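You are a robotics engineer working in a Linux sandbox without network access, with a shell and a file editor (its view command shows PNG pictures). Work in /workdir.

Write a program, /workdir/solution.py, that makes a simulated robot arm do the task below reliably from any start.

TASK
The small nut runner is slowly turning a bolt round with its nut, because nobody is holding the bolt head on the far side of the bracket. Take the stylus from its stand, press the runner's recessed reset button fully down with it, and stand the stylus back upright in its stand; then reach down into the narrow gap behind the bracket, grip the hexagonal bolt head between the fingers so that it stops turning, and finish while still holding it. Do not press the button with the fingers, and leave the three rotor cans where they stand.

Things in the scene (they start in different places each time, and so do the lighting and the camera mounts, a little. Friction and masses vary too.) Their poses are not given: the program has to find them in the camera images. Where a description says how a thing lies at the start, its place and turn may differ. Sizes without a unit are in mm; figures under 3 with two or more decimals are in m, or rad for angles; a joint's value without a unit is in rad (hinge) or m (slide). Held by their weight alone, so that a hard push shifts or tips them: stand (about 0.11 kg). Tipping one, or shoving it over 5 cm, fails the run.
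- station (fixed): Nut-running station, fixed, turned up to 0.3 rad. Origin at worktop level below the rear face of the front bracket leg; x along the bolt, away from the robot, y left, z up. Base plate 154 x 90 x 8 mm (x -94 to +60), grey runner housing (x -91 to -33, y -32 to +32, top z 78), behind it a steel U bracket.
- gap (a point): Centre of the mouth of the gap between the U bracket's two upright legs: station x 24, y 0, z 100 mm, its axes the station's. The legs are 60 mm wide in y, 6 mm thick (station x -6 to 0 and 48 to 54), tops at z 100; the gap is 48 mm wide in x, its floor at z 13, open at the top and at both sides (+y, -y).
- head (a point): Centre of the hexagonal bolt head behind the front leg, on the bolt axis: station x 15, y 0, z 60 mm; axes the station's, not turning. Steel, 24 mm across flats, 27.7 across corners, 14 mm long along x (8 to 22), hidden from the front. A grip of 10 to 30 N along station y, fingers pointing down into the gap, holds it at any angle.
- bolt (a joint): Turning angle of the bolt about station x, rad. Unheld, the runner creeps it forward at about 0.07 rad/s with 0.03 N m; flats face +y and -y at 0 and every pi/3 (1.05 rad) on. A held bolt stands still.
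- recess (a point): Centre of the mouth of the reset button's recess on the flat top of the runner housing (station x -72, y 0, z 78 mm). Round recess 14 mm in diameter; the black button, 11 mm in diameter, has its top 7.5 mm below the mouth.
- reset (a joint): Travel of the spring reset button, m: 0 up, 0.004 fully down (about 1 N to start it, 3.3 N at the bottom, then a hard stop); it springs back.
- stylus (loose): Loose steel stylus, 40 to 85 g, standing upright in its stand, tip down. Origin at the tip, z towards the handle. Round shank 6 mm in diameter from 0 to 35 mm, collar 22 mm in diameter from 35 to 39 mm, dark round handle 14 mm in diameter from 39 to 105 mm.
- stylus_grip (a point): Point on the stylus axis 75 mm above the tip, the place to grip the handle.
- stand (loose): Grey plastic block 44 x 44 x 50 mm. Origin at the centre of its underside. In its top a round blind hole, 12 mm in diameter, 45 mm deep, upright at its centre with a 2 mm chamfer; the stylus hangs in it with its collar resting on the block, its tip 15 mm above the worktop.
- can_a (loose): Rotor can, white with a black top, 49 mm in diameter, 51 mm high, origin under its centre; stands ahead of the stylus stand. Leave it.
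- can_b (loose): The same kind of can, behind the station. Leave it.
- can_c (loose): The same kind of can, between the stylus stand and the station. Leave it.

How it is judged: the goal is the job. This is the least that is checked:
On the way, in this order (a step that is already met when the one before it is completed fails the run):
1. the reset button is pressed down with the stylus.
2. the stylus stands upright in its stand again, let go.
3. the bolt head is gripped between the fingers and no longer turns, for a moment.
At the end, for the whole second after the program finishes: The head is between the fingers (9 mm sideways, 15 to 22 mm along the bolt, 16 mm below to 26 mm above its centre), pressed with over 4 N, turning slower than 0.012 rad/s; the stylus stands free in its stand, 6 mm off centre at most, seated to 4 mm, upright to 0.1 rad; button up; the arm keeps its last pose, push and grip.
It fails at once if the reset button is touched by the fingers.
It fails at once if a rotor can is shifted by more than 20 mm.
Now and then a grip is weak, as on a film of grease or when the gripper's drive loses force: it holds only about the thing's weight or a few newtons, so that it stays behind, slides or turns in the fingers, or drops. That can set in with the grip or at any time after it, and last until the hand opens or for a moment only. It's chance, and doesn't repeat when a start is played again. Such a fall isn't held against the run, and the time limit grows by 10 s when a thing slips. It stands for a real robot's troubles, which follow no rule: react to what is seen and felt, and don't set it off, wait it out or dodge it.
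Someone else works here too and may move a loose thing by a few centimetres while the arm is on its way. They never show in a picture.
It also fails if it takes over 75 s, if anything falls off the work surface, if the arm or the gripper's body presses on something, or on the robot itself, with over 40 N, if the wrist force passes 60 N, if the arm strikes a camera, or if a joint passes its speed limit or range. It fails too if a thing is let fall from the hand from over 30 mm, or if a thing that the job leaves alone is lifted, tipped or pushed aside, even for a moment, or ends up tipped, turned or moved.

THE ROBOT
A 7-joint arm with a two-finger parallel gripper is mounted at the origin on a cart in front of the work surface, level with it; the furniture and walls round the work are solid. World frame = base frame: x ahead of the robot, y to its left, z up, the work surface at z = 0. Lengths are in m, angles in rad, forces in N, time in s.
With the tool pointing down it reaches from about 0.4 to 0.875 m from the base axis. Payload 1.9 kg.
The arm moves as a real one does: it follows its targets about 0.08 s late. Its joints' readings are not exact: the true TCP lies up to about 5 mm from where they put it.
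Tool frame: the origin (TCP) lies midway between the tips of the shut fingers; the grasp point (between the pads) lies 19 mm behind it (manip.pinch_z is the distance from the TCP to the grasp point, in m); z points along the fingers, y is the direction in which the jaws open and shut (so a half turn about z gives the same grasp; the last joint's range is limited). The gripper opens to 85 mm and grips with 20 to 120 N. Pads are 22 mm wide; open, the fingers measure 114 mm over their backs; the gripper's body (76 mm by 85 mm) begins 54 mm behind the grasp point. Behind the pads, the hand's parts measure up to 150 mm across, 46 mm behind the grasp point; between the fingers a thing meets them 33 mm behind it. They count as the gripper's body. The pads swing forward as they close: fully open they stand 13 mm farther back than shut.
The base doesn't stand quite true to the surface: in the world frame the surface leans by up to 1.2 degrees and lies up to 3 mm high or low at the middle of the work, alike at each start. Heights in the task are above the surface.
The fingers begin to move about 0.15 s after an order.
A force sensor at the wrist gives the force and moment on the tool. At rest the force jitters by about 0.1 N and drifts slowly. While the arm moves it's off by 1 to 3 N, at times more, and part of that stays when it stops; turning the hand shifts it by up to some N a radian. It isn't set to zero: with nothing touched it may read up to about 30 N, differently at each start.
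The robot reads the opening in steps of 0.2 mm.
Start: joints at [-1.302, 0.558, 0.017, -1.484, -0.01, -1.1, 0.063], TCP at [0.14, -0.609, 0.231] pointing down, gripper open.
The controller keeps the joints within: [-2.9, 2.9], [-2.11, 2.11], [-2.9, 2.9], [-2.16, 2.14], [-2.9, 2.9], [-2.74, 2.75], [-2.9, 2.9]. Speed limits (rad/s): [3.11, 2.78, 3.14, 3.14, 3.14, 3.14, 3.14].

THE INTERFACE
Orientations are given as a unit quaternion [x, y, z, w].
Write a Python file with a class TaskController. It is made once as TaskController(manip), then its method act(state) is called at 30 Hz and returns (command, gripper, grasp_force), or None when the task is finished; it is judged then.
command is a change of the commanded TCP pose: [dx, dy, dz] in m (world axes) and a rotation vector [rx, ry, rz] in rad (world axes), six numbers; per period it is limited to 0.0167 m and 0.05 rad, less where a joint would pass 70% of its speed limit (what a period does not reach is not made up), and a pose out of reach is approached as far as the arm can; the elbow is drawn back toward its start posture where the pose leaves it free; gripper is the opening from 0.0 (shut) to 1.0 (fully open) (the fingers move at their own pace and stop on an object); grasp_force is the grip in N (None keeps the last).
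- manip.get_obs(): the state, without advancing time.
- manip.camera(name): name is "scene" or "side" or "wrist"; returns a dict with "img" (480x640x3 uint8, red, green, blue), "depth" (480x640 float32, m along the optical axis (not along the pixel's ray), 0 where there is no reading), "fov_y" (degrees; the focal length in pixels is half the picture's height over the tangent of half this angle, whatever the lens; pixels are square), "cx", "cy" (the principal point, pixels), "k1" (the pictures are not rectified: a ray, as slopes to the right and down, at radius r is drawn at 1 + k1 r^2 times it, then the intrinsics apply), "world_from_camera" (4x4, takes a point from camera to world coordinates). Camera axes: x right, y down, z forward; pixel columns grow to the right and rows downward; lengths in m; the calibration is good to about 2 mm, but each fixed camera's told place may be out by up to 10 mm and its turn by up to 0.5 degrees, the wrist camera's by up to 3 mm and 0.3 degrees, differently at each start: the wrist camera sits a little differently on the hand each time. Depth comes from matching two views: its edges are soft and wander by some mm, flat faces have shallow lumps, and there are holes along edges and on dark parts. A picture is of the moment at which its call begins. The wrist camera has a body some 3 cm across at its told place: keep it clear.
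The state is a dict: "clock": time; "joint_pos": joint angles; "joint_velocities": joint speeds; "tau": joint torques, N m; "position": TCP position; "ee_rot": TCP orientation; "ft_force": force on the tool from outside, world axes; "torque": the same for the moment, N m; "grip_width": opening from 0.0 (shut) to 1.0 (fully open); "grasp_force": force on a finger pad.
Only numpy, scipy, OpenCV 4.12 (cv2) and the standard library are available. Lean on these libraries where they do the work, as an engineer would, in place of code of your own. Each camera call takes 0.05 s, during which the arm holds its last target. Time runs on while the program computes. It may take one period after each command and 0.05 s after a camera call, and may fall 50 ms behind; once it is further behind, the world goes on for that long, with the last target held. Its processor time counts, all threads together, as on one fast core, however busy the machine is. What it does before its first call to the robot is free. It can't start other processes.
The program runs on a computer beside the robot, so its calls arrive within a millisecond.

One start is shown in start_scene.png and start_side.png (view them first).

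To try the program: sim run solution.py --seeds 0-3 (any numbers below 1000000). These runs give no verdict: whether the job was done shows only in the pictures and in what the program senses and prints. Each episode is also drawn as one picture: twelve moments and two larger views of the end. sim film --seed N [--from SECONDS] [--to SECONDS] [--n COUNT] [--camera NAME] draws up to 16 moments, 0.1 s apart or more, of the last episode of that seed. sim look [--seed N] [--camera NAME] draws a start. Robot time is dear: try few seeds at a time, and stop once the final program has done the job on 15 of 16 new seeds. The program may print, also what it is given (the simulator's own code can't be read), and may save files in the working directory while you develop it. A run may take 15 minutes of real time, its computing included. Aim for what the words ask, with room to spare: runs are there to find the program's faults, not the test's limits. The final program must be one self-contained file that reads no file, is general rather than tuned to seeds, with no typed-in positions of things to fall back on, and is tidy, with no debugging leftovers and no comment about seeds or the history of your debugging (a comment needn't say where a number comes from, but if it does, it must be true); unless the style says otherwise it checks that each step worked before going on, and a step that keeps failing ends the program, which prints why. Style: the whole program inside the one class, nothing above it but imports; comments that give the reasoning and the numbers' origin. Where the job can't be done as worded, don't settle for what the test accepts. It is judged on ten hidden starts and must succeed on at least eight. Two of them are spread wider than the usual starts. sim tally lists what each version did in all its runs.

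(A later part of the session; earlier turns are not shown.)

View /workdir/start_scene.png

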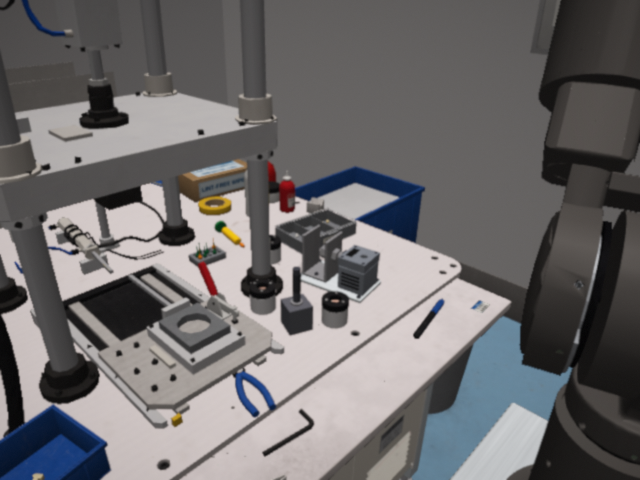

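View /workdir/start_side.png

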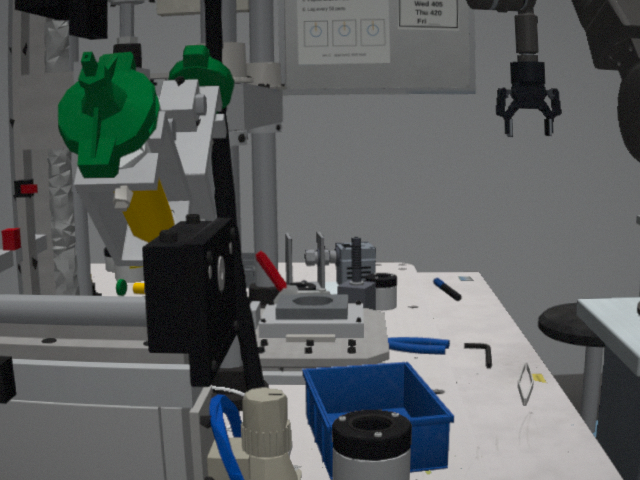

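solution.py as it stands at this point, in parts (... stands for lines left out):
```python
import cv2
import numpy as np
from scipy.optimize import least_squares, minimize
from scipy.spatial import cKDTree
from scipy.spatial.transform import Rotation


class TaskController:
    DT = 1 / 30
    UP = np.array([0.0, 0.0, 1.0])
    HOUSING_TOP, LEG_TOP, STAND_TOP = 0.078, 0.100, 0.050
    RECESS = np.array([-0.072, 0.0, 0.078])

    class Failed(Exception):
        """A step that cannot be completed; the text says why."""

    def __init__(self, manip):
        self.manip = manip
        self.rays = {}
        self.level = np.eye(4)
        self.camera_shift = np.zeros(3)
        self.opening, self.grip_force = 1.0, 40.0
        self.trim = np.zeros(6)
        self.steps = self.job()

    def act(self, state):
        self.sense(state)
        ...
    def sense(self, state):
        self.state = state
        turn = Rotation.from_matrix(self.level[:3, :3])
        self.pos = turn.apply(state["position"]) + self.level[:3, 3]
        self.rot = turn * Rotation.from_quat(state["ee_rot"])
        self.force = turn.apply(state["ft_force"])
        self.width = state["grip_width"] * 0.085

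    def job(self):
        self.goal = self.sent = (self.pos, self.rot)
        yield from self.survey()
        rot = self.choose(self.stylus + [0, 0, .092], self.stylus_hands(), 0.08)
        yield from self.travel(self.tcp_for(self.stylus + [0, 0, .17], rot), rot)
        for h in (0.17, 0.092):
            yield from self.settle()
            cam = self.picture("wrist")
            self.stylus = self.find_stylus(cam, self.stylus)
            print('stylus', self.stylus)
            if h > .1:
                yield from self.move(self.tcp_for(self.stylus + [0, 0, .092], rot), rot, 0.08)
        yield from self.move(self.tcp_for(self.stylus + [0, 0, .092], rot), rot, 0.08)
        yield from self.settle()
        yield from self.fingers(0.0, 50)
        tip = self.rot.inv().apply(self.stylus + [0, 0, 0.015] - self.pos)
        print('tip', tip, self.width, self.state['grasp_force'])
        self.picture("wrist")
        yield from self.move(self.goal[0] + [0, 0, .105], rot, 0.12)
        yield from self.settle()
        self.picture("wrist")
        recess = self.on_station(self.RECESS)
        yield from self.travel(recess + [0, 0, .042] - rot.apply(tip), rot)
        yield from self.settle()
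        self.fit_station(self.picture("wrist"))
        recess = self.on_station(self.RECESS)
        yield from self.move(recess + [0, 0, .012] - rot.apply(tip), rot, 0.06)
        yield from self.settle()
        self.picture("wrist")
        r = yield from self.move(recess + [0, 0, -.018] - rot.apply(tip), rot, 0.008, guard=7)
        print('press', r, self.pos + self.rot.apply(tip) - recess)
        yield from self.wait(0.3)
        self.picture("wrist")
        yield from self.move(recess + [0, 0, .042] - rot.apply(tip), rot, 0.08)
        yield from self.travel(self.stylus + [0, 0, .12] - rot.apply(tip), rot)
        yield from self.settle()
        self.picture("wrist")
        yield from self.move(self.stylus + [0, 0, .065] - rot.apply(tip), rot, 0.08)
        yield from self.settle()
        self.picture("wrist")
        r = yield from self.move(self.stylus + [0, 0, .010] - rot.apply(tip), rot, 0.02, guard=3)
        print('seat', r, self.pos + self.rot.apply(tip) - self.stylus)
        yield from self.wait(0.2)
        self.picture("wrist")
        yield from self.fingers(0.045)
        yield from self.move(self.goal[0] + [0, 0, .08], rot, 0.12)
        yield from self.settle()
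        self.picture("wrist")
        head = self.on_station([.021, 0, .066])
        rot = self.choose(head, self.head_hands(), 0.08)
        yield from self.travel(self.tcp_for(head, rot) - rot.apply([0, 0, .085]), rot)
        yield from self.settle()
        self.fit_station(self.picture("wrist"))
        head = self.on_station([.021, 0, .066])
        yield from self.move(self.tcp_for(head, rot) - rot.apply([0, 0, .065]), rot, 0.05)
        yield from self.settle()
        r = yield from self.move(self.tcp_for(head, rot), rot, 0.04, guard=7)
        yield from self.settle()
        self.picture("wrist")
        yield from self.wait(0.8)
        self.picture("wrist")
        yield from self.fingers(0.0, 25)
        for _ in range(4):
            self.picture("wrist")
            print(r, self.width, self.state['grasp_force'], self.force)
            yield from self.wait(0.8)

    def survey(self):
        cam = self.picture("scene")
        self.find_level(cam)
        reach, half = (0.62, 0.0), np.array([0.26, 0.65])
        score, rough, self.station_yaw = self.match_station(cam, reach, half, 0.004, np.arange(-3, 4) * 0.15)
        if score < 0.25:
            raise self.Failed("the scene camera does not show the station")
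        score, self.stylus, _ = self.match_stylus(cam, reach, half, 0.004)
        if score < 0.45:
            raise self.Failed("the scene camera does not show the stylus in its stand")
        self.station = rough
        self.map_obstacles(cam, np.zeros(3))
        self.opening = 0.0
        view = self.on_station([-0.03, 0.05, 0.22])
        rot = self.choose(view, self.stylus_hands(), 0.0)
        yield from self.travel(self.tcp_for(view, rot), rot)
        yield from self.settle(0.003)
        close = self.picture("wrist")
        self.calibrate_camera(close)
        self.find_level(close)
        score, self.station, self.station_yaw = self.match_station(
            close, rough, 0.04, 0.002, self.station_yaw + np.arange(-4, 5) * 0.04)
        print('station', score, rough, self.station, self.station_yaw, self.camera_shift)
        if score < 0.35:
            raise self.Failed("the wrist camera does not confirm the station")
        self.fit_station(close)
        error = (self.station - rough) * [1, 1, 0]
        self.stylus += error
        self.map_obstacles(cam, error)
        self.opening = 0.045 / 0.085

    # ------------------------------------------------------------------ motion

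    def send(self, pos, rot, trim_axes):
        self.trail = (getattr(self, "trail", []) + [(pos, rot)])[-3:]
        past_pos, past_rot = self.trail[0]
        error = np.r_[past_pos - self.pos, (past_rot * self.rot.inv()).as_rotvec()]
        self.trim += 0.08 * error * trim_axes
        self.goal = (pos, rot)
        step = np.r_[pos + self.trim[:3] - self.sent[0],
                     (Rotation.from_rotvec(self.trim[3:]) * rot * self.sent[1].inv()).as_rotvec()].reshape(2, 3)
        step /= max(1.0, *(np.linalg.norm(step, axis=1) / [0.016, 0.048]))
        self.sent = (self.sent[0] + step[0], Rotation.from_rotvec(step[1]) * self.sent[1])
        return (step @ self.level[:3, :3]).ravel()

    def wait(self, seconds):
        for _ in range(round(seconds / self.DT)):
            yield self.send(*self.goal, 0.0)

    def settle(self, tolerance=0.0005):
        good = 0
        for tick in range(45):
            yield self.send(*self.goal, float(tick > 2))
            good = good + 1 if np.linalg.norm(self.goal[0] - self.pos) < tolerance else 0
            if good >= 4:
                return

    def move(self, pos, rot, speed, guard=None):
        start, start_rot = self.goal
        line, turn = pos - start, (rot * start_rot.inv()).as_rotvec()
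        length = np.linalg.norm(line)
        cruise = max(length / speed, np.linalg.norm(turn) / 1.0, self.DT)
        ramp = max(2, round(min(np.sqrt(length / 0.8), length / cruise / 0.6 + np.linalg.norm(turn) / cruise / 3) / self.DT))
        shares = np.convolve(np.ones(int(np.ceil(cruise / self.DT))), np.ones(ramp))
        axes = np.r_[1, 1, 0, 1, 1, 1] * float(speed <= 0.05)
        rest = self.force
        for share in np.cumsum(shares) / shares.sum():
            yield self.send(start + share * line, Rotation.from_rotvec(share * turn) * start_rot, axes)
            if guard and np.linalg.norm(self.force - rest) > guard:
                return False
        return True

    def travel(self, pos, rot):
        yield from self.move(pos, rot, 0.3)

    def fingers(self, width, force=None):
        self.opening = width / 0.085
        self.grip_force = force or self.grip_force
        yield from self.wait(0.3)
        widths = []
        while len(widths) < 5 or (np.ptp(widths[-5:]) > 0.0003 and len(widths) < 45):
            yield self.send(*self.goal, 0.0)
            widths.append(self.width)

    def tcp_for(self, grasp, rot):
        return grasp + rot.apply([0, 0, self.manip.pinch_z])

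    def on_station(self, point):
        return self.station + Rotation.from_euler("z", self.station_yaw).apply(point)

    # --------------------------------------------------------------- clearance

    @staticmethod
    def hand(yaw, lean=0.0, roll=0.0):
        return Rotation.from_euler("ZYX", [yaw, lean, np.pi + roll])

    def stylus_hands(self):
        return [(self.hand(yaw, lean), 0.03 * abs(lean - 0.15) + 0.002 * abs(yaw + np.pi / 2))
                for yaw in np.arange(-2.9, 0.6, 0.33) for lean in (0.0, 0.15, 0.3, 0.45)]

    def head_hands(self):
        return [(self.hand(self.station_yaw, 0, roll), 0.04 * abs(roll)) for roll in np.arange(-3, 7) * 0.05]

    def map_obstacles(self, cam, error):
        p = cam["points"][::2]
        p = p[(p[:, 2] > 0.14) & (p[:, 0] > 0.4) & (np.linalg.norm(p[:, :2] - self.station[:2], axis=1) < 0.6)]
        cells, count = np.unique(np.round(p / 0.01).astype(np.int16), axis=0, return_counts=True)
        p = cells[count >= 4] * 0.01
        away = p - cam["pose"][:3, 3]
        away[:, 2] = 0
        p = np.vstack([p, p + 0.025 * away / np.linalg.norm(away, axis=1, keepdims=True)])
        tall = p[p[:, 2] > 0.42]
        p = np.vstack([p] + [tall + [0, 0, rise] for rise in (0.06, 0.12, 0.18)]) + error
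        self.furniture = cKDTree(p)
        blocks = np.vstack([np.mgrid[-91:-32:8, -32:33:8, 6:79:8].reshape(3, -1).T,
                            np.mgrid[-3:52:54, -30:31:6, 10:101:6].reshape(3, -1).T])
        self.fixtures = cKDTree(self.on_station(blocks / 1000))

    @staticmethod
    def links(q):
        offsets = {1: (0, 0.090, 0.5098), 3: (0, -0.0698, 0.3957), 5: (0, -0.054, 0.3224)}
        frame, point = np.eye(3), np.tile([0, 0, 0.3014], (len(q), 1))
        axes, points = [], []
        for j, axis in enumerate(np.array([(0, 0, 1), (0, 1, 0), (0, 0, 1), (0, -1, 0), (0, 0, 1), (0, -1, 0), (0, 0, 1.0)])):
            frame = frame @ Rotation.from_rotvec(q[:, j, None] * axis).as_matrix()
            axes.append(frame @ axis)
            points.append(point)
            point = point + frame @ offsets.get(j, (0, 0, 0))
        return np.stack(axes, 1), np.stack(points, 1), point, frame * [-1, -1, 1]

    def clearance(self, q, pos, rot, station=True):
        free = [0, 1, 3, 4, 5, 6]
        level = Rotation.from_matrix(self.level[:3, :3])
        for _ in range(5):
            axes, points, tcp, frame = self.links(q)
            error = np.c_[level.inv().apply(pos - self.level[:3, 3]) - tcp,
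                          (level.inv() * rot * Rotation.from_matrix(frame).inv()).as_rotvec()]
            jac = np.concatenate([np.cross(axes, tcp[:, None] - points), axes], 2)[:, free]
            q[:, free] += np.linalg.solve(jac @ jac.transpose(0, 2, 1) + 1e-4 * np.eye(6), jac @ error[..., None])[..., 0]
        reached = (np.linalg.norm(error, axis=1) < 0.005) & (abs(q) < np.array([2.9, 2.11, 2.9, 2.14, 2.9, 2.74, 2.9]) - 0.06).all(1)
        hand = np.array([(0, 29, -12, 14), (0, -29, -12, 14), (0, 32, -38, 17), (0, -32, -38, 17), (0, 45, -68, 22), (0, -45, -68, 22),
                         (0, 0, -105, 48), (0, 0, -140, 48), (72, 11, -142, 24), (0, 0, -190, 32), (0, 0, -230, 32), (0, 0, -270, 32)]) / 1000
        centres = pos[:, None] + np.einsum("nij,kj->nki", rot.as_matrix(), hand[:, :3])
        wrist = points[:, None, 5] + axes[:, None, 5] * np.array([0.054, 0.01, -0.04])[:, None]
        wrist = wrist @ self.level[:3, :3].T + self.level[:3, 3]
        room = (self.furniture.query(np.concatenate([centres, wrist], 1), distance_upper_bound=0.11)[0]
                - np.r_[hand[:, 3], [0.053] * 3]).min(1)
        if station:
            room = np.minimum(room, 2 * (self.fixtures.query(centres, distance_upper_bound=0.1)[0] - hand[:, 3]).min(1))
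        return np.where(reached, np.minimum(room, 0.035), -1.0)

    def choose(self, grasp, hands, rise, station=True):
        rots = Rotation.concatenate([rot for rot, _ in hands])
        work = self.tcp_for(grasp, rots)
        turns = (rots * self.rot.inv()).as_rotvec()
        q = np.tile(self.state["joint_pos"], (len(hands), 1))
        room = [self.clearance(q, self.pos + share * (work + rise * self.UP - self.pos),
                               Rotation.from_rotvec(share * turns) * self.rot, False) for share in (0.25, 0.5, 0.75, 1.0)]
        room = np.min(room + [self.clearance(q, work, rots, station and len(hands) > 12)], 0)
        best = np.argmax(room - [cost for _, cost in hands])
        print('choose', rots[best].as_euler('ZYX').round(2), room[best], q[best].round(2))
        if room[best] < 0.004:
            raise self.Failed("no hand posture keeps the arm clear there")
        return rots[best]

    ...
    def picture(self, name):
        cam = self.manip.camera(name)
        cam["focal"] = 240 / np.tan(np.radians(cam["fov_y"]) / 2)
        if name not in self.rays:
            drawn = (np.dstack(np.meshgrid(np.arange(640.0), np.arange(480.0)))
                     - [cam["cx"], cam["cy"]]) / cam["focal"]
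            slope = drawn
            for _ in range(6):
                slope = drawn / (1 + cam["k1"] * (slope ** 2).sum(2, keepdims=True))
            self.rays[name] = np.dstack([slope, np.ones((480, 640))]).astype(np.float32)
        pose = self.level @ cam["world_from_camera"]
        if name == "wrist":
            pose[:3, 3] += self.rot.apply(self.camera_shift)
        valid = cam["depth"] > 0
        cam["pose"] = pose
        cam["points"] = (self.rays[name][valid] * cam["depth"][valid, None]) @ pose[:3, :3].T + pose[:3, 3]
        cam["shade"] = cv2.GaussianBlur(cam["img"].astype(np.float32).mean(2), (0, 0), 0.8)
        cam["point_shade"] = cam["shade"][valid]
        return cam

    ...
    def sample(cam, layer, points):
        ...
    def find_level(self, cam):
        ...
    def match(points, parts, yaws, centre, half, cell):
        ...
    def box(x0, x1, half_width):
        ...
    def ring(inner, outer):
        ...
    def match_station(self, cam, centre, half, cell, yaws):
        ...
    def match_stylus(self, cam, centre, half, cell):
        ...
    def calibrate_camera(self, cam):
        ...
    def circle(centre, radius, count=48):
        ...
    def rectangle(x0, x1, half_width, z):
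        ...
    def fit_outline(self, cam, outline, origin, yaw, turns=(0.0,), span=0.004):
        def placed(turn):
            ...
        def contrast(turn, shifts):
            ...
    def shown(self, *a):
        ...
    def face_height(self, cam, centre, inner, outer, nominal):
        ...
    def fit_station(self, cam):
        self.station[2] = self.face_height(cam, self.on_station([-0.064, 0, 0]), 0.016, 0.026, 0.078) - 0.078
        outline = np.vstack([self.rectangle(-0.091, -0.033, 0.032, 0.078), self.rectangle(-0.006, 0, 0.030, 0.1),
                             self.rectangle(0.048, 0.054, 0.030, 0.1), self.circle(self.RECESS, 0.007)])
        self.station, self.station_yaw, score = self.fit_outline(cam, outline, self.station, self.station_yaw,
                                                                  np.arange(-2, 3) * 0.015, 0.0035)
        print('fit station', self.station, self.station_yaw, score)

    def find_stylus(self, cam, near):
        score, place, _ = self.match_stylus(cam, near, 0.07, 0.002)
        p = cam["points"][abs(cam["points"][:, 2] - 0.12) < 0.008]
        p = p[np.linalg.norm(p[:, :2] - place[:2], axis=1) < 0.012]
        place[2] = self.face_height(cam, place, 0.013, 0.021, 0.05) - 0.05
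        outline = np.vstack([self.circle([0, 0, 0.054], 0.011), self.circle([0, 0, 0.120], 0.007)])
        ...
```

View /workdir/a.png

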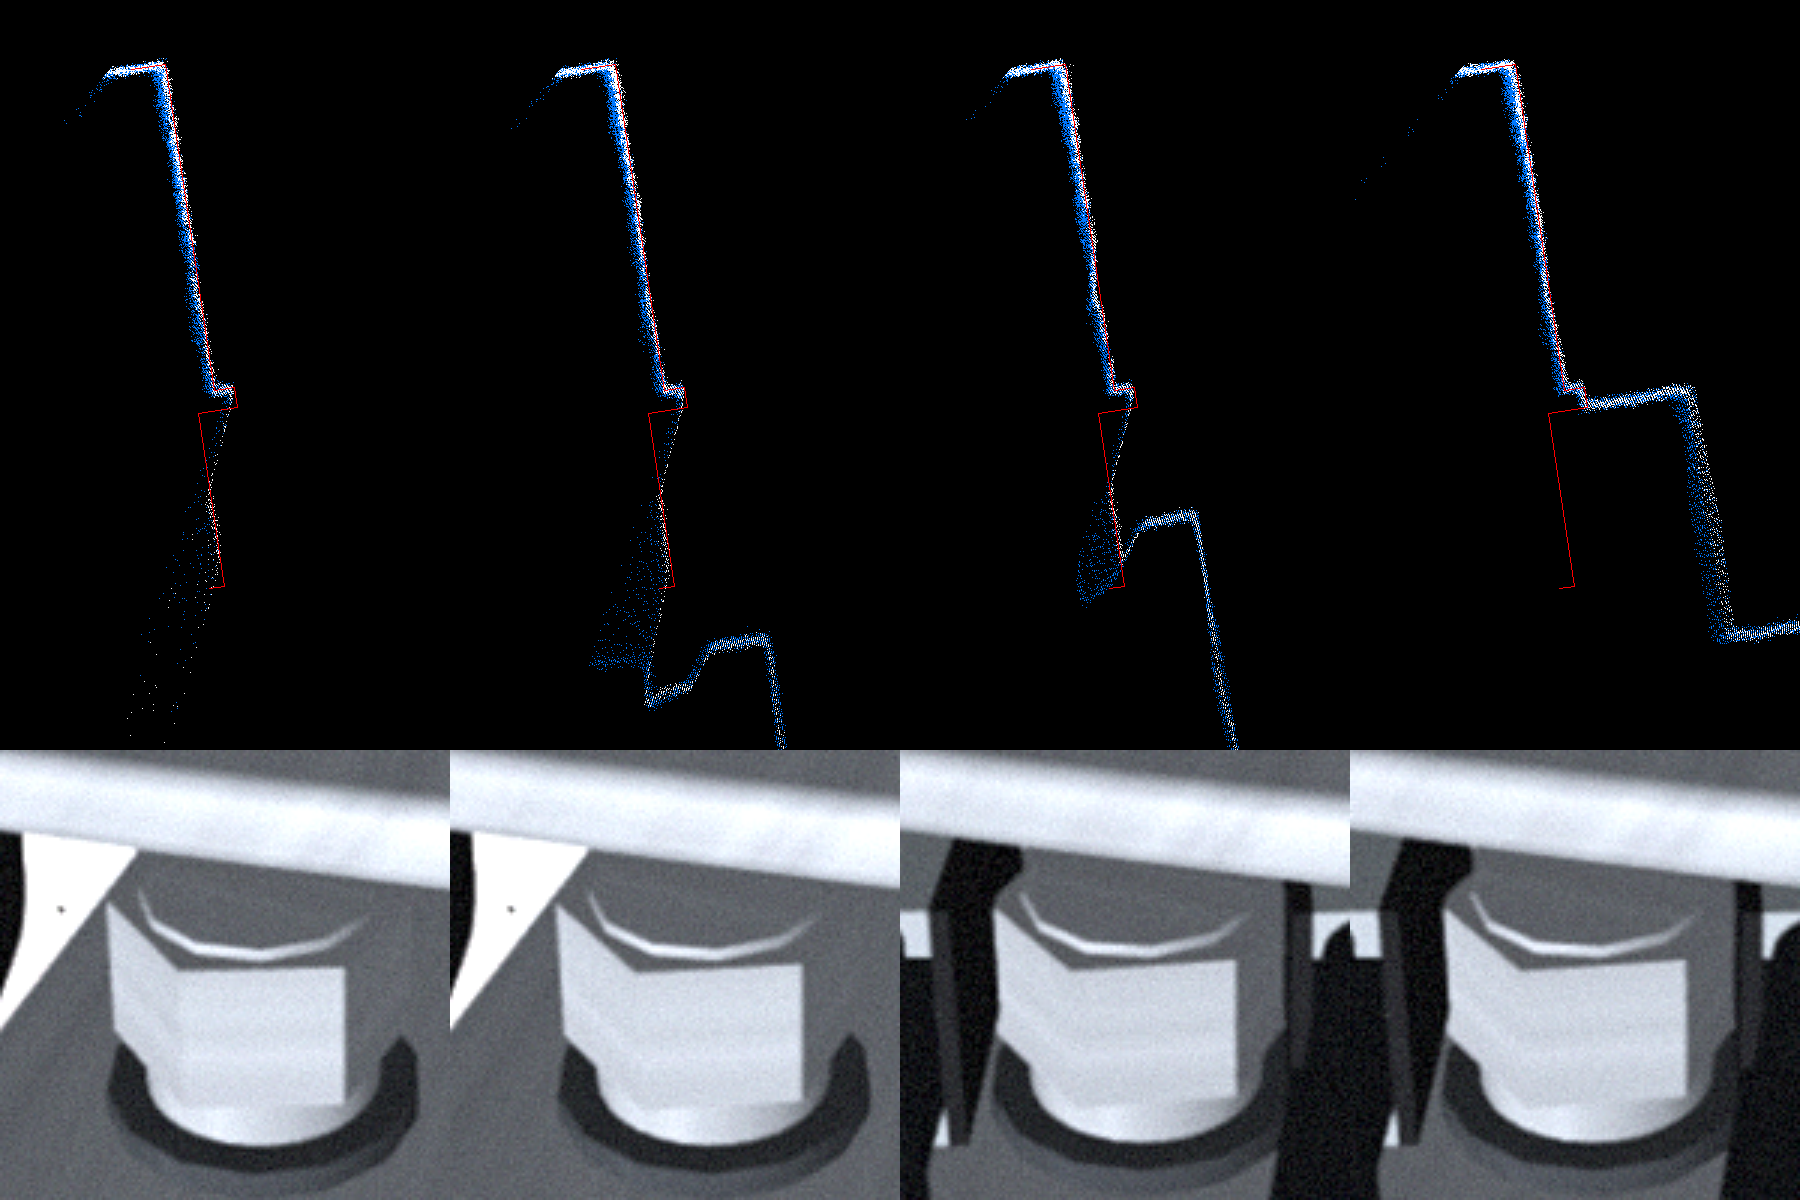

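```bash
cd /workdir; python3 - <<'E'
import re
s=open('solution.py').read()
def rep(name,new):
    global s
    m=re.search(r'(    @staticmethod\n)?    def %s\(.*?(?=\n    (def |@static|# ---)|\Z)'%name,s,re.S)
    s=s[:m.start()]+new.strip('\n')+'\n'+s[m.end():]
s=s.replace('''    def __init__(self, manip):''','''    class Lost(Exception):
        """The stylus has left the fingers."""

    def __init__(self, manip):''')
s=s.replace("        self.trim = np.zeros(6)\n","        self.trim = np.zeros(6)\n        self.trail = []\n        self.held = None\n        self.pressed = False\n")
s=s.replace('getattr(self, "trail", [])','self.trail')
s=s.replace('''        cam = self.manip.camera(name)
''','''        self.sense(self.manip.get_obs())
        cam = self.manip.camera(name)
''')
s=s.replace("score, self.stylus, _ =","score, self.stand, _ =").replace("self.stylus += error","self.stand += error")
s=s.replace("self.choose(view, self.stylus_hands(), 0.0)","self.choose(view, self.pinch, self.stylus_hands(), 0.0)").replace("self.travel(self.tcp_for(view, rot), rot)","self.put(self.pinch, view, rot, self.FAST)")
s=s.replace("        self.rays = {}\n","        self.pinch = np.array([0, 0, -manip.pinch_z])\n        self.rays = {}\n")
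s=s.replace("    HOUSING_TOP,","    FAST, GENTLE, TOUCH = 0.3, 0.02, 0.009\n    CLEAR = 0.118\n    HOUSING_TOP,")
s=s.replace("        self.opening = 0.045 / 0.085\n","")
rep('job','''
    def job(self):
        self.goal = self.sent = (self.pos, self.rot)
        yield from self.survey()
        for _ in range(6):
            try:
                stylus = yield from self.look_at_stand()
                if stylus is not None and self.pressed:
                    break
                if stylus is None:
                    raise self.Failed("fallen")
                elif not (yield from self.take_from_stand(stylus)):
                    continue
                if not self.pressed and not self.slipped:
                    yield from self.press_button()
                yield from self.put_back()
            except self.Lost:
                print(f"The stylus left the fingers at {self.state['clock']:.1f} s; looking for it.")
                yield from self.let_go()
        else:
            raise self.Failed("six tries did not get the button pressed and the stylus back in its stand")
        yield from self.hold_bolt()
        print(f"Done at {self.state['clock']:.1f} s: button pressed, stylus in its stand, bolt held.")

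    def look_at_stand(self):
        self.opening = 0.045 / 0.085
        rot = self.choose(self.stand + [0, 0, 0.092], self.pinch, self.stylus_hands(), 0.07, self.fixtures)
        for offset in self.SEARCH:
            yield from self.put(self.pinch, self.stand + [0, 0, 0.162] + offset, rot, self.FAST)
            yield from self.settle()
            cam = self.picture("wrist")
            if self.find_stand(cam):
                return self.find_standing_stylus(cam)
        raise self.Failed("the stand is not to be seen")

    def take_from_stand(self, stylus):
        rot = self.choose(stylus + [0, 0, 0.077], self.pinch, self.stylus_hands(), 0.07, self.fixtures)
        for _ in range(4):
            aim = stylus
            yield from self.put(self.pinch, aim + [0, 0, 0.138], rot, 0.15)
            yield from self.settle()
            cam = self.picture("wrist")
            stylus = self.find_standing_stylus(cam) if self.find_stand(cam) else None
            if stylus is None or np.linalg.norm(stylus - aim) < 0.004:
                break
        if stylus is None:
            return False
        arrived = yield from self.put(self.pinch, stylus + [0, 0, 0.077], rot, 0.05, guard=6)
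        if arrived:
            yield from self.settle(0.001)
            cam = self.picture("wrist")
            again = self.find_standing_stylus(cam) if self.find_stand(cam) else None
            arrived = again is not None and np.linalg.norm(again - stylus) < 0.003
        if not arrived:
            yield from self.let_go()
            return False
        tip = self.rot.inv().apply(again - self.pos)
        yield from self.fingers(0.0, 50)
        self.held = np.array([tip[0], tip[2], rot.as_euler("ZYX")[1]])
        self.slipped = False
        yield from self.lift(self.CLEAR)
        yield from self.check_hold()
        return True

    def press_button(self):
        recess = self.on_station(self.RECESS)
        for _ in range(3):
            rot = self.choose(recess, self.tip, self.upright_hands(), 0.04, self.fixtures)
            yield from self.put(self.tip, np.r_[recess[:2], self.CLEAR], rot, 0.2)
            self.fit_station((yield from self.check_hold()))
            recess = self.on_station(self.RECESS)
            if not self.slipped:
                yield from self.put(self.tip, recess + [0, 0, 0.009], rot, 0.05, guard=5)
                yield from self.check_hold()
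            if self.slipped:
                break
            free = yield from self.put(self.tip, recess - [0, 0, 0.016], rot, self.TOUCH, guard=6)
            yield from self.wait(0.3)
            push = self.force[2] - self.rest_force[2]
            self.measure_hold(self.picture("wrist"))
            depth = (recess - self.pos - self.rot.apply(self.tip))[2]
            print('press', free, push, depth)
            self.pressed = not free and push > 4.5 and depth > 0.010
            yield from self.lift(self.CLEAR, 0.012)
            if self.pressed or self.slipped:
                break
        else:
            raise self.Failed("the button did not go fully down in three presses")
        yield from self.lift(self.CLEAR)

    def put_back(self):
        for _ in range(3):
            rot = yield from self.align_over_stand()
            mouth = self.stand + [0, 0, 0.050]
            entered = yield from self.put(self.tip, mouth - [0, 0, 0.005], rot, self.TOUCH, guard=3)
            if entered:
                self.measure_hold(self.picture("wrist"))
                if (yield from self.put(self.tip, mouth - [0, 0, 0.030], rot, self.GENTLE, guard=3)):
                    yield from self.put(self.tip, mouth - [0, 0, 0.039], rot, self.TOUCH, guard=2)
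            yield from self.relax()
            self.measure_hold(self.picture("wrist"))
            depth = (mouth - self.pos - self.rot.apply(self.tip))[2]
            print('seat', entered, depth)
            if depth > 0.028:
                yield from self.let_go()
                return
            yield from self.lift(self.CLEAR)
        raise self.Failed("the stylus did not go into its stand in three tries")

    def align_over_stand(self):
        offsets, near = iter(self.SEARCH), False
        offset = next(offsets)
        for _ in range(10):
            rot = self.choose(self.stand + [0, 0, 0.015], self.tip, self.upright_hands(), 0.10, self.fixtures)
            aim, held = self.stand, self.held
            if near:
                yield from self.put(self.tip, aim + [0, 0, 0.075], rot, 0.1)
                yield from self.put(self.tip, aim + [0, 0, 0.058], rot, 0.04, guard=5)
            else:
                yield from self.lift(self.CLEAR)
                yield from self.put(self.tip, np.r_[aim[:2], self.CLEAR] + offset, rot, 0.2)
            found = self.find_stand((yield from self.check_hold()))
            steady = np.linalg.norm(self.stand - aim) < 0.003 and (abs(self.held - held) < [0.002, 0.003, 0.04]).all()
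            if near and found and steady:
                return rot
            if not found:
                offset = next(offsets, None)
                if offset is None:
                    raise self.Failed("the stand is not to be seen")
            near = found and (not near or np.linalg.norm(self.stand - aim) < 0.01)
        raise self.Failed("the stylus and the stand's hole would not stay in line")

    def hold_bolt(self):
        for _ in range(4):
            self.opening = 0.045 / 0.085
            grasp = self.on_station([0.021, 0, 0.066])
            rot = self.choose(grasp, self.pinch, self.head_hands(), 0.09)
            back = rot.apply([0, 0, -1])
            yield from self.put(self.pinch, grasp + 0.095 * back, rot, self.FAST)
            yield from self.settle()
            self.fit_station(self.picture("wrist"))
            grasp = self.on_station([0.021, 0, 0.066])
            yield from self.put(self.pinch, grasp + 0.062 * back, rot, 0.08)
            if ((yield from self.put(self.pinch, grasp + 0.012 * back, rot, 0.04, guard=6))
                    and (yield from self.put(self.pinch, grasp, rot, 0.015, guard=6))):
                yield from self.settle()
                for _ in range(4):
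                    yield from self.fingers(0.0, 25)
                    yield from self.relax()
                    if (yield from self.bolt_is_held()):
                        return
                    yield from self.fingers(0.045)
                    yield from self.put(self.pinch, grasp, rot, self.GENTLE, guard=6)
            yield from self.relax()
            yield from self.put(self.pinch, grasp + 0.095 * back, rot, 0.04)
        raise self.Failed("the bolt head could not be gripped and stopped")

    def bolt_is_held(self):
        patch = self.on_station(np.stack(np.meshgrid(np.arange(10, 22, 0.25), np.arange(-9, 9.1, 0.25), 72), -1).reshape(-1, 3) / 1000)
        views, times, grips = [], [], []
        for pause in (0.2, 0.7, 0.7):
            yield from self.wait(pause)
            views.append(self.sample(self.picture("wrist"), "shade", patch[None])[0].reshape(73, 48))
            times.append(self.state["clock"])
            grips.append((self.state["grasp_force"], self.width))
        grips = np.array(grips)
        rates = []
        for i in (0, 1):
            slope = np.gradient(views[i] + views[i + 1], axis=0) / 2
            change = views[i + 1] - views[i]
            rates.append(abs(((change - change.mean()) * slope).sum() / (slope ** 2).sum()) * 0.25 / 12.5 / (times[i + 1] - times[i]))
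        print('bolt', rates, grips.ravel())
        return max(rates) < 0.008 and grips[:, 0].min() > 10 and 0.021 < grips[-1, 1] < 0.030 and np.ptp(grips[1:, 1]) < 0.0003

    @property
    def tip(self):
        return np.array([self.held[0], 0, self.held[1]])

    def lift(self, height, slowly=0.008):
        rise = height - (self.goal[0] + self.goal[1].apply(self.tip))[2]
        if rise > 0.003:
            end = self.goal[0] + rise * self.UP
            yield from self.move(self.goal[0] + min(rise, slowly) * self.UP, self.goal[1], self.GENTLE)
            yield from self.move(end, self.goal[1], 0.1)

    def let_go(self):
        self.held = None
        yield from self.relax()
        yield from self.fingers(0.045)
        rise = max(0.0, 0.145 - self.goal[0][2])
        yield from self.move(self.goal[0] + rise * self.UP, self.goal[1], 0.12)

    def check_hold(self):
        yield from self.settle()
        cam = self.picture("wrist")
        self.measure_hold(cam)
        return cam
''')
s=s.replace("    CLEAR = 0.118\n","    CLEAR = 0.118\n    SEARCH = np.array([(0, 0, 0), (0, 0, 0.06), (-0.04, 0.04, 0.06), (-0.04, -0.05, 0.06)])\n")
rep('settle','''
    def settle(self, tolerance=0.002):
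        still = 0
        for tick in range(45):
            before = self.pos
            off = np.linalg.norm(self.goal[0] - self.pos) > tolerance
            yield self.send(*self.goal, float(off and tick > 3))
            still = still + 1 if not off and np.linalg.norm(self.pos - before) < 0.0003 else 0
            if still >= 3:
                return

    def relax(self):
        self.goal = (self.pos, self.goal[1])
        self.trail = []
        yield from self.wait(0.1)
''')
s=s.replace("        rest = self.force\n","        self.rest_force = self.force\n").replace("self.force - rest)","self.force - self.rest_force)")
s=s.replace('''            if guard and np''','''            if self.held is not None and self.width < 0.006:
                raise self.Lost
            if guard and np''')
rep('travel','''
    def put(self, tool_point, place, rot, speed, guard=None):
        return (yield from self.move(place - rot.apply(tool_point), rot, speed, guard))
''')
rep('tcp_for','')
rep('stylus_hands','''
    def posture_cost(self, rot):
        return 0.004 * (rot * self.goal[1].inv()).magnitude()

    def stylus_hands(self):
        return [(self.hand(yaw, lean), 0.03 * abs(lean - 0.15) + 0.004 * abs(yaw + 1.3))
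                for yaw in np.arange(-2.9, 0.6, 0.33) for lean in (0.0, 0.15, 0.3, 0.45)]

    def upright_hands(self):
        yaw = self.goal[1].as_euler("ZYX")[0]
        return [(self.hand(yaw + turn, self.held[2]), 0.01 * abs(turn)) for turn in np.arange(-8, 9) * 0.3]
''')
rep('posture_cost','')
s=s.replace("def clearance(self, q, pos, rot, station=True)","def clearance(self, q, pos, rot, low=None)").replace("        if station:\n","        if low is not None:\n").replace("self.fixtures.query(centres","low.query(centres")
s=s.replace("def choose(self, grasp, hands, rise, station=True)","def choose(self, place, tool_point, hands, rise, low=None)").replace("work = self.tcp_for(grasp, rots)","work = place - rots.apply(tool_point)").replace("* self.rot, False) for","* self.rot) for").replace("station and len(hands) > 12","low")
rep('find_stylus','''
    def find_stand(self, cam):
        p, shade = cam["points"], cam["point_shade"]
        bench = np.median(shade[abs(p[:, 2]) < 0.004])
        top, around = self.box(-0.022, 0.022, 0.022), self.box(-0.032, 0.032, 0.032)
        parts = [(0.044, 0.057, top, 1.0), (0.044, 0.057, lambda x, y: around(x, y) & ~top(x, y), -1.0)]
        score, place, yaw = self.match(p[shade > 0.27 * bench], parts, np.arange(10) * np.pi / 20, self.stand, 0.08, 0.002)
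        if score < 0.4:
            print('stand?', score)
            return False
        place[2] = self.face_height(cam, place, 0.013, 0.021, 0.05) - 0.05
        outline = np.vstack([self.rectangle(-0.022, 0.022, 0.022, 0.05), self.circle([0, 0, 0.048], 0.006, 24)])
        place, yaw, sharpness = self.fit_outline(cam, outline, place, yaw, np.arange(-2, 3) * 0.05, 0.0035)
        print('stand', score, place, yaw, sharpness)
        if sharpness < 0.35:
            return False
        self.stand = place
        return True

    def find_standing_stylus(self, cam):
        p = cam["points"] - self.stand
        p = p[(np.hypot(p[:, 0], p[:, 1]) < 0.018) & (p[:, 2] > 0.0525) & (p[:, 2] < 0.128)]
        if (p[:, 2] > 0.07).sum() < 200:
            return None
        p = p[::len(p) // 600 + 1]

        def distance(v):
            return self.stylus_distance(p, np.r_[v[:2], 0.015 + v[2]], np.r_[v[3:], 1.0])

        fit = least_squares(distance, np.zeros(5), loss="cauchy", f_scale=0.001, x_scale=[1, 1, 1, 15, 15], max_nfev=20)
        middle = fit.x[:2] + 0.075 * fit.x[3:]
        print('standing', fit.x, middle, (abs(fit.fun) < 0.0015).mean())
        if (abs(fit.fun) < 0.0015).mean() < 0.5 or np.hypot(*middle) > 0.006 or abs(fit.x[2]) > 0.003 or np.hypot(*fit.x[3:]) > 0.08:
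            return None
        return self.stand + np.r_[middle, 0.015]

    @staticmethod
    def stylus_distance(points, tip, axis):
        axis = axis / np.linalg.norm(axis, axis=-1, keepdims=True)
        along = ((points - tip) * axis).sum(-1)
        across = np.linalg.norm(points - tip - along[..., None] * axis, axis=-1)
        distance = np.inf
        for start, end, radius in ((0, 0.035, 0.003), (0.035, 0.039, 0.011), (0.039, 0.105, 0.007)):
            a, b = np.maximum(start - along, along - end), across - radius
            distance = np.minimum(distance, np.hypot(np.maximum(a, 0), np.maximum(b, 0)) + np.minimum(np.maximum(a, b), 0))
        return distance

    def measure_hold(self, cam):
        p = self.rot.inv().apply(cam["points"] - self.pos)
        p = p[(abs(p[:, 1]) < 0.003) & (np.hypot(p[:, 0], p[:, 2]) < 0.075)]
        if self.width < 0.006 or len(p) < 50:
            raise self.Lost
        p = p[::len(p) // 400 + 1]

        def distance(v):
            x, z, tilt = np.moveaxis(v[..., None, :], -1, 0)
            return self.stylus_distance(p, np.stack([x, 0 * x, z], -1), -np.stack([np.sin(tilt), 0 * x, np.cos(tilt)], -1))

        tilt, side = (a.ravel() for a in np.meshgrid(self.held[2] + np.arange(-20, 21) * 0.04, np.arange(-20, 21) * 0.001))
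        across = np.outer(np.cos(tilt), p[:, 0]) - np.outer(np.sin(tilt), p[:, 2]) - side[:, None]
        best = (abs(across - 0.0068) < 0.001).sum(1).argmax()
        tilt, side, reach = tilt[best], side[best], np.arange(0.025, 0.11, 0.001)
        poses = np.c_[side * np.cos(tilt) + reach * np.sin(tilt), reach * np.cos(tilt) - side * np.sin(tilt), tilt + 0 * reach]
        start = poses[np.exp(-(distance(poses) / 0.001) ** 2).sum(1).argmax()]
        fit = least_squares(distance, start, loss="cauchy", f_scale=0.0007, x_scale=[1, 1, 15], max_nfev=15)
        print('held', fit.x, (abs(fit.fun) < 0.0015).mean(), self.width, self.state['grasp_force'])
        if (abs(fit.fun) < 0.0015).sum() < 40:
            raise self.Lost
        if (abs(fit.x - self.held) > [0.004, 0.004, 0.08]).any() or self.state["grasp_force"] < 15:
            print("SLIP")
            self.slipped = True
        self.held = fit.x
''')
open('solution.py','w').write(s)
E
cat > run.sh <<'E'
cat solution.py devtail.py $2 > dev.py; sim run dev.py --seeds $1 > out.txt; cat out.txt
E
sh run.sh 1-2
```

```text
seed 1: ran (34.2 s, 0.47 s of it while the program computed)
  peaks (forces smoothed over 0.04 s; joint_speed as a share of its limit): {'wrist_N': 19.05, 'joint_speed': 0.29}
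  printed:
    ID 12542
      [pic 0 t=0.0]
    choose [-1.25  0.15  3.14] 0.035 [-0.47  0.58  0.02 -1.55  0.12 -1.13  0.73]
      [pic 1 t=3.0]
    station 0.94095075 [ 0.562 -0.292  0.   ] [ 0.566 -0.296  0.   ] 0.3 [0.0019 0.0017 0.0058]
    fit station [ 0.5667 -0.2981  0.0001] 0.2716641803840878 0.6369507312774658
    choose [-1.25  0.15  3.14] 0.035 [-0.41  0.61  0.12 -1.91  0.1  -0.72  0.86]
      [pic 2 t=4.2]
    stand 0.69356054 [ 0.4669 -0.1442 -0.0001] 1.4008373946742543 0.6879346370697021
    standing [-0.0004  0.0001  0.0002 -0.0013 -0.0002] [-0.0005  0.0001] 0.9392265193370166
    choose [-1.25  0.15  3.14] 0.035 [-0.36  0.6   0.07 -1.93  0.14 -0.71  0.83]
      [pic 3 t=4.8]
    stand 0.6960148 [ 0.4669 -0.1441 -0.0001] 1.3901984171074295 0.6949788331985474
    standing [ 0.0001  0.0002 -0.     -0.0037  0.0002] [-0.0002  0.0002] 0.9587628865979382
      [pic 4 t=6.3]
    stand 0.64308745 [ 0.4665 -0.1444 -0.0004] 1.4004621761515126 0.75104820728302
    standing [-0.0007  0.0006  0.0001  0.0088 -0.0044] [-0.0001  0.0002] 0.9737302977232924
      [pic 5 t=9.2]
    held [0.0123 0.0581 0.1487] 0.9685863874345549 0.012745023419203746 48.63350450992584
    choose [-1.25  0.15  3.14] 0.035 [-0.57  0.67  0.   -1.56  0.12 -1.03  0.62]
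      [pic 6 t=11.2]
    held [0.0123 0.0582 0.1488] 0.9689119170984456 0.012745023419203746 48.635714650154114
    fit station [ 0.5656 -0.2976  0.0002] 0.27712441362993495 0.6712608337402344
      [pic 7 t=12.1]
    held [0.0126 0.0582 0.1517] 0.859375 0.012745023419203746 48.6257940530777
      [pic 8 t=15.0]
    held [0.0121 0.0581 0.1467] 0.7853535353535354 0.012745023419203746 49.75635766983032
    press False 12.893060094731315 0.012433600122237556
    choose [-1.25  0.15  3.14] 0.035 [-0.35  0.6   0.06 -1.93  0.15 -0.71  0.83]
      [pic 9 t=17.7]
    held [0.0122 0.0581 0.1462] 0.9796437659033079 0.012745023419203746 48.62911641597748
    stand 0.87127256 [ 0.4678 -0.1442  0.0001] 1.4071112240257468 0.6891934275627136
    choose [-1.25  0.15  3.14] 0.035 [-0.33  0.61  0.03 -1.92  0.17 -0.71  0.81]
      [pic 10 t=19.1]
    held [0.0125 0.0581 0.1512] 0.8492462311557789 0.012745023419203746 48.65098714828491
    stand 0.7516849 [ 0.4668 -0.1443 -0.0001] 1.3974068144234988 0.7735585570335388
      [pic 11 t=20.6]
    held [0.0122 0.0581 0.1477] 0.8220551378446115 0.012745023419203746 48.651893734931946
      [pic 12 t=22.9]
    held [0.0127 0.0581 0.1533] 0.7551546391752577 0.012745023419203746 50.26519775390625
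    seat True 0.03551928541061147
    choose [-1.25  0.15  3.14] 0.035 [-0.31  0.62 -0.01 -1.9   0.2  -0.72  0.77]
      [pic 13 t=24.9]
    stand 0.69974613 [ 0.4669 -0.1441 -0.    ] 1.4032459851982042 0.6881851553916931
    standing [ 0.0003  0.0004 -0.0001  0.0029 -0.0048] [0.0005 0.    ] 0.9275092936802974
    choose [ 0.28  0.   -3.04] 0.035 [-0.45  0.86 -0.01 -1.45  0.11 -0.91 -0.8 ]
      [pic 14 t=27.6]
    fit station [ 0.5661 -0.2983 -0.0003] 0.27360359461008293 0.6962721347808838
      [pic 15 t=31.3]
      [pic 16 t=32.0]
      [pic 17 t=32.8]
    bolt [np.float32(0.00088383147), np.float32(0.00039490627)] [30.2473  0.0235 30.5951  0.0235 30.8394  0.0235]
    Done at 32.8 s: button pressed, stylus in its stand, bolt held.
seed 2: ran (35.88 s, 0.31 s of it while the program computed)
  peaks (forces smoothed over 0.04 s; joint_speed as a share of its limit): {'wrist_N': 20.66, 'joint_speed': 0.31}
  printed:
    ID 3160
      [pic 0 t=0.0]
    choose [-1.25  0.15  3.14] 0.035 [-0.51  0.69  0.02 -1.36  0.11 -1.21  0.71]
      [pic 1 t=2.6]
    station 0.8411304 [ 0.574 -0.356  0.   ] [ 0.582 -0.356  0.   ] -0.18 [ 0.003  -0.0006  0.0042]
    fit station [ 0.5829 -0.3554 -0.0002] -0.1757596450617284 0.7280075550079346
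    choose [-1.25  0.15  3.14] 0.035 [-0.29  0.59  0.15 -1.95  0.09 -0.68  1.02]
      [pic 2 t=4.4]
    stand 0.6422944 [ 0.4816 -0.0838  0.0009] 0.8531341357643244 0.745435357093811
    standing [-0.0006  0.0007 -0.0003  0.0077 -0.0058] [-0.      0.0002] 0.926391382405745
    choose [-1.25  0.15  3.14] 0.035 [-0.24  0.59  0.07 -1.94  0.15 -0.69  0.95]
      [pic 3 t=5.7]
    stand 0.6404147 [ 0.4815 -0.0837  0.0008] 0.8557335675303859 0.7464491724967957
    standing [ 0.0004 -0.0003 -0.0002 -0.0042  0.0047] [0.0001 0.    ] 0.9460869565217391
      [pic 4 t=7.2]
    stand 0.58623636 [ 0.4813 -0.084   0.0005] 0.8663271786466347 0.7522698044776917
    standing [-0.0002  0.0012 -0.0001  0.0028 -0.0115] [0.     0.0003] 0.9675767918088737
      [pic 5 t=10.1]
    held [0.0115 0.0581 0.143 ] 0.9731903485254692 0.012745023419203746 48.632556796073914
    choose [-1.25  0.14  3.14] 0.035 [-0.58  0.71 -0.   -1.48  0.11 -1.07  0.61]
      [pic 6 t=12.6]
    held [0.0114 0.0581 0.142 ] 0.9708994708994709 0.012745023419203746 48.619816303253174
    fit station [ 0.5824 -0.3564 -0.0001] -0.18427145972209874 0.7932495474815369
      [pic 7 t=13.5]
    held [0.0115 0.0581 0.1432] 0.8425 0.012745023419203746 48.62739443778992
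      [pic 8 t=16.5]
    held [0.0116 0.0581 0.1427] 0.7440633245382586 0.012745023419203746 49.90958333015442
    press False 12.912606532821256 0.01246420076701655
    choose [-1.25  0.14  3.14] 0.035 [-0.24  0.59  0.07 -1.94  0.14 -0.68  0.96]
      [pic 9 t=19.8]
    held [0.0118 0.0581 0.1468] 0.9874055415617129 0.012745023419203746 48.64017605781555
    stand 0.8433597 [ 0.4817 -0.0837  0.001 ] 0.8592799648811726 0.7820069193840027
    choose [-1.25  0.15  3.14] 0.035 [-0.21  0.6   0.03 -1.93  0.18 -0.7   0.92]
      [pic 10 t=21.1]
    held [0.0117 0.058  0.1441] 0.8419689119170984 0.012745023419203746 48.66023898124695
    stand 0.6921904 [ 0.4816 -0.0838  0.0007] 0.8454957400118639 0.8569279313087463
      [pic 11 t=22.7]
    held [0.0118 0.058  0.1457] 0.8324742268041238 0.012745023419203746 48.66061985492706
      [pic 12 t=24.9]
    held [0.0118 0.0579 0.1466] 0.7746113989637305 0.012745023419203746 50.57993710041046
    seat True 0.03534656026558885
    choose [-1.25  0.15  3.14] 0.035 [-0.19  0.61 -0.01 -1.91  0.22 -0.7   0.89]
      [pic 13 t=27.0]
    stand 0.6516929 [ 0.4814 -0.0837  0.0009] 0.860118106659612 0.7668887972831726
    standing [-0.0004 -0.0007 -0.      0.0076  0.0059] [ 0.0001 -0.0002] 0.9352640545144804
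    choose [-0.18  0.    3.14] 0.02593444060883566 [-0.49  0.9  -0.01 -1.37  0.01 -0.88 -0.32]
      [pic 14 t=29.4]
    fit station [ 0.5832 -0.3568 -0.0006] -0.18162159901319597 0.6979557275772095
      [pic 15 t=33.0]
      [pic 16 t=33.8]
      [pic 17 t=34.5]
    bolt [np.float32(0.0014389426), np.float32(0.0005346796)] [29.1212  0.0251 29.1045  0.0251 29.0969  0.0251]
    Done at 34.5 s: button pressed, stylus in its stand, bolt held.
seed 1 drawn, picture: /workdir/pics/film_24_1.png
seed 2 drawn, picture: /workdir/pics/film_24_2.png
2 run
```

```bash
cd /workdir; sh run.sh 3-10 >/dev/null; grep -E "^seed.*(ran|fail)|peaks|ID|^    station|SLIP|left|Stop|Done|press|seat|bolt \[|Error|stand\?" out.txt; grep choose out.txt | awk -F']' '{print $2}' | awk '{print $1}' | sort -n | head -5; sim tally
```

```text
seed 3: ran (37.48 s, 0.51 s of it while the program computed)
  peaks (forces smoothed over 0.04 s; joint_speed as a share of its limit): {'wrist_N': 15.11, 'joint_speed': 0.34}
    ID 38702
    station 0.8936506 [ 0.546 -0.388  0.   ] [ 0.55 -0.39  0.  ] 0.08 [ 0.0008 -0.0006  0.0049]
    press False 12.040514642915953 0.011919990467981131
    seat True 0.03486917210051611
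    bolt [np.float32(0.0012872386), np.float32(0.00012912754)] [25.2869  0.0245 25.3444  0.0245 25.3164  0.0245]
    Done at 36.0 s: button pressed, stylus in its stand, bolt held.
seed 4: ran (35.62 s, 0.42 s of it while the program computed)
  peaks (forces smoothed over 0.04 s; joint_speed as a share of its limit): {'wrist_N': 17.46, 'joint_speed': 0.3}
    ID 95894
    station 0.83998436 [ 0.542 -0.316  0.   ] [ 0.55  -0.314  0.   ] -0.21999999999999997 [ 0.0005 -0.0004  0.0014]
    press False 12.81167582138449 0.012164195490819589
    seat True 0.03501269319353435
    bolt [np.float32(0.00032189532), np.float32(0.00031061933)] [29.1546  0.0259 29.1034  0.0259 29.1292  0.0259]
    Done at 34.2 s: button pressed, stylus in its stand, bolt held.
seed 5: ran (36.14 s, 0.51 s of it while the program computed)
  peaks (forces smoothed over 0.04 s; joint_speed as a share of its limit): {'wrist_N': 27.34, 'joint_speed': 0.29}
    ID 19264
    station 0.8439124 [ 0.574 -0.324  0.   ] [ 0.57  -0.326  0.   ] -0.10999999999999999 [-0.0013 -0.001   0.0023]
    press False 13.86145726533122 0.01282339073342812
    seat True 0.03545828311808968
    bolt [np.float32(0.0011026555), np.float32(0.0016171304)] [26.3128  0.0243 26.4835  0.0243 26.4198  0.0243]
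    Done at 34.7 s: button pressed, stylus in its stand, bolt held.
seed 6: ran (36.21 s, 0.51 s of it while the program computed)
  peaks (forces smoothed over 0.04 s; joint_speed as a share of its limit): {'wrist_N': 25.65, 'joint_speed': 0.39}
    ID 43429
    station 0.82540333 [ 0.566 -0.276  0.   ] [ 0.564 -0.286  0.   ] -0.04 [ 0.0011 -0.0013  0.0058]
    press False 13.747790783837406 0.011540995554540641
    seat True 0.034636434209468075
    bolt [np.float32(0.0029990494), np.float32(0.0023682003)] [30.9018  0.0259 31.0494  0.0259 31.2139  0.0259]
    Done at 34.8 s: button pressed, stylus in its stand, bolt held.
seed 7: ran (35.58 s, 0.38 s of it while the program computed)
  peaks (forces smoothed over 0.04 s; joint_speed as a share of its limit): {'wrist_N': 16.51, 'joint_speed': 0.31}
    ID 22931
    station 0.8964943 [ 0.538 -0.396  0.   ] [ 0.556 -0.406  0.   ] 0.21999999999999997 [0.001  0.0006 0.0046]
    press False 12.438523113734835 0.012114004732066079
    seat True 0.03506403868022662
    bolt [np.float32(0.0001828498), np.float32(0.0006022868)] [27.3962  0.0259 27.3811  0.0259 27.3994  0.0259]
    Done at 34.2 s: button pressed, stylus in its stand, bolt held.
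seed 8: ran (34.68 s, 0.22 s of it while the program computed)
  peaks (forces smoothed over 0.04 s; joint_speed as a share of its limit): {'wrist_N': 21.94, 'joint_speed': 0.3}
    ID 1466
    station 0.91993314 [ 0.562 -0.376  0.   ] [ 0.564 -0.376  0.   ] 0.06999999999999999 [0.0019 0.0007 0.0031]
    press False 11.939862918385126 0.012309802856329953
    seat True 0.03533055940614488
    bolt [np.float32(6.1746534e-05), np.float32(0.00060638675)] [27.8525  0.0261 27.9048  0.0261 27.8587  0.0261]
    Done at 33.3 s: button pressed, stylus in its stand, bolt held.
seed 9: ran (35.23 s, 0.29 s of it while the program computed)
  peaks (forces smoothed over 0.04 s; joint_speed as a share of its limit): {'wrist_N': 20.08, 'joint_speed': 0.33}
    ID 42958
    station 0.9686707 [ 0.578 -0.216  0.   ] [ 0.586 -0.226  0.   ] -0.04 [ 0.0007 -0.0017  0.0056]
    press False 14.653263363344818 0.012679690030769596
    seat True 0.03542203688360247
    bolt [np.float32(0.0011794217), np.float32(0.00078291236)] [29.127   0.0249 29.0219  0.0249 29.0194  0.0249]
    Done at 33.9 s: button pressed, stylus in its stand, bolt held.
seed 10: ran (35.53 s, 0.36 s of it while the program computed)
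  peaks (forces smoothed over 0.04 s; joint_speed as a share of its limit): {'wrist_N': 19.23, 'joint_speed': 0.33}
    ID 27228
    station 0.8324566 [ 0.546 -0.304  0.   ] [ 0.556 -0.304  0.   ] -0.18 [0.0028 0.0017 0.0023]
    press False 13.483723034802924 0.012232502499683273
    seat True 0.035112996993449996
    bolt [np.float32(0.00012678473), np.float32(0.00045589425)] [30.9237  0.0261 31.0401  0.0261 31.4436  0.0261]
    Done at 34.1 s: button pressed, stylus in its stand, bolt held.
0.01446760135558544
0.017492137468705184
0.02691398866390802
0.029642092255844958
0.031233703621342597
version 1, cap.py: 4 runs, on seeds 0-3; peak wrist force 0 N, highest fall 0 mm, largest shift of a thing to be left alone 0 mm
version 2, cap2.py: 1 runs, on seeds 0; peak wrist force 2 N, highest fall 0 mm, largest shift of a thing to be left alone 0 mm
version 3, cap.py: 16 runs, on seeds 4-19; peak wrist force 0 N, highest fall 0 mm, largest shift of a thing to be left alone 0 mm
version 4, dev.py: 1 runs, on seeds 0; peak wrist force 47 N, highest fall 0 mm, largest shift of a thing to be left alone 0 mm
version 5, dev.py: 10 runs, on seeds 1-10; peak wrist force 27 N, highest fall 0 mm, largest shift of a thing to be left alone 0 mm
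The program as it stands hasn't run.
```

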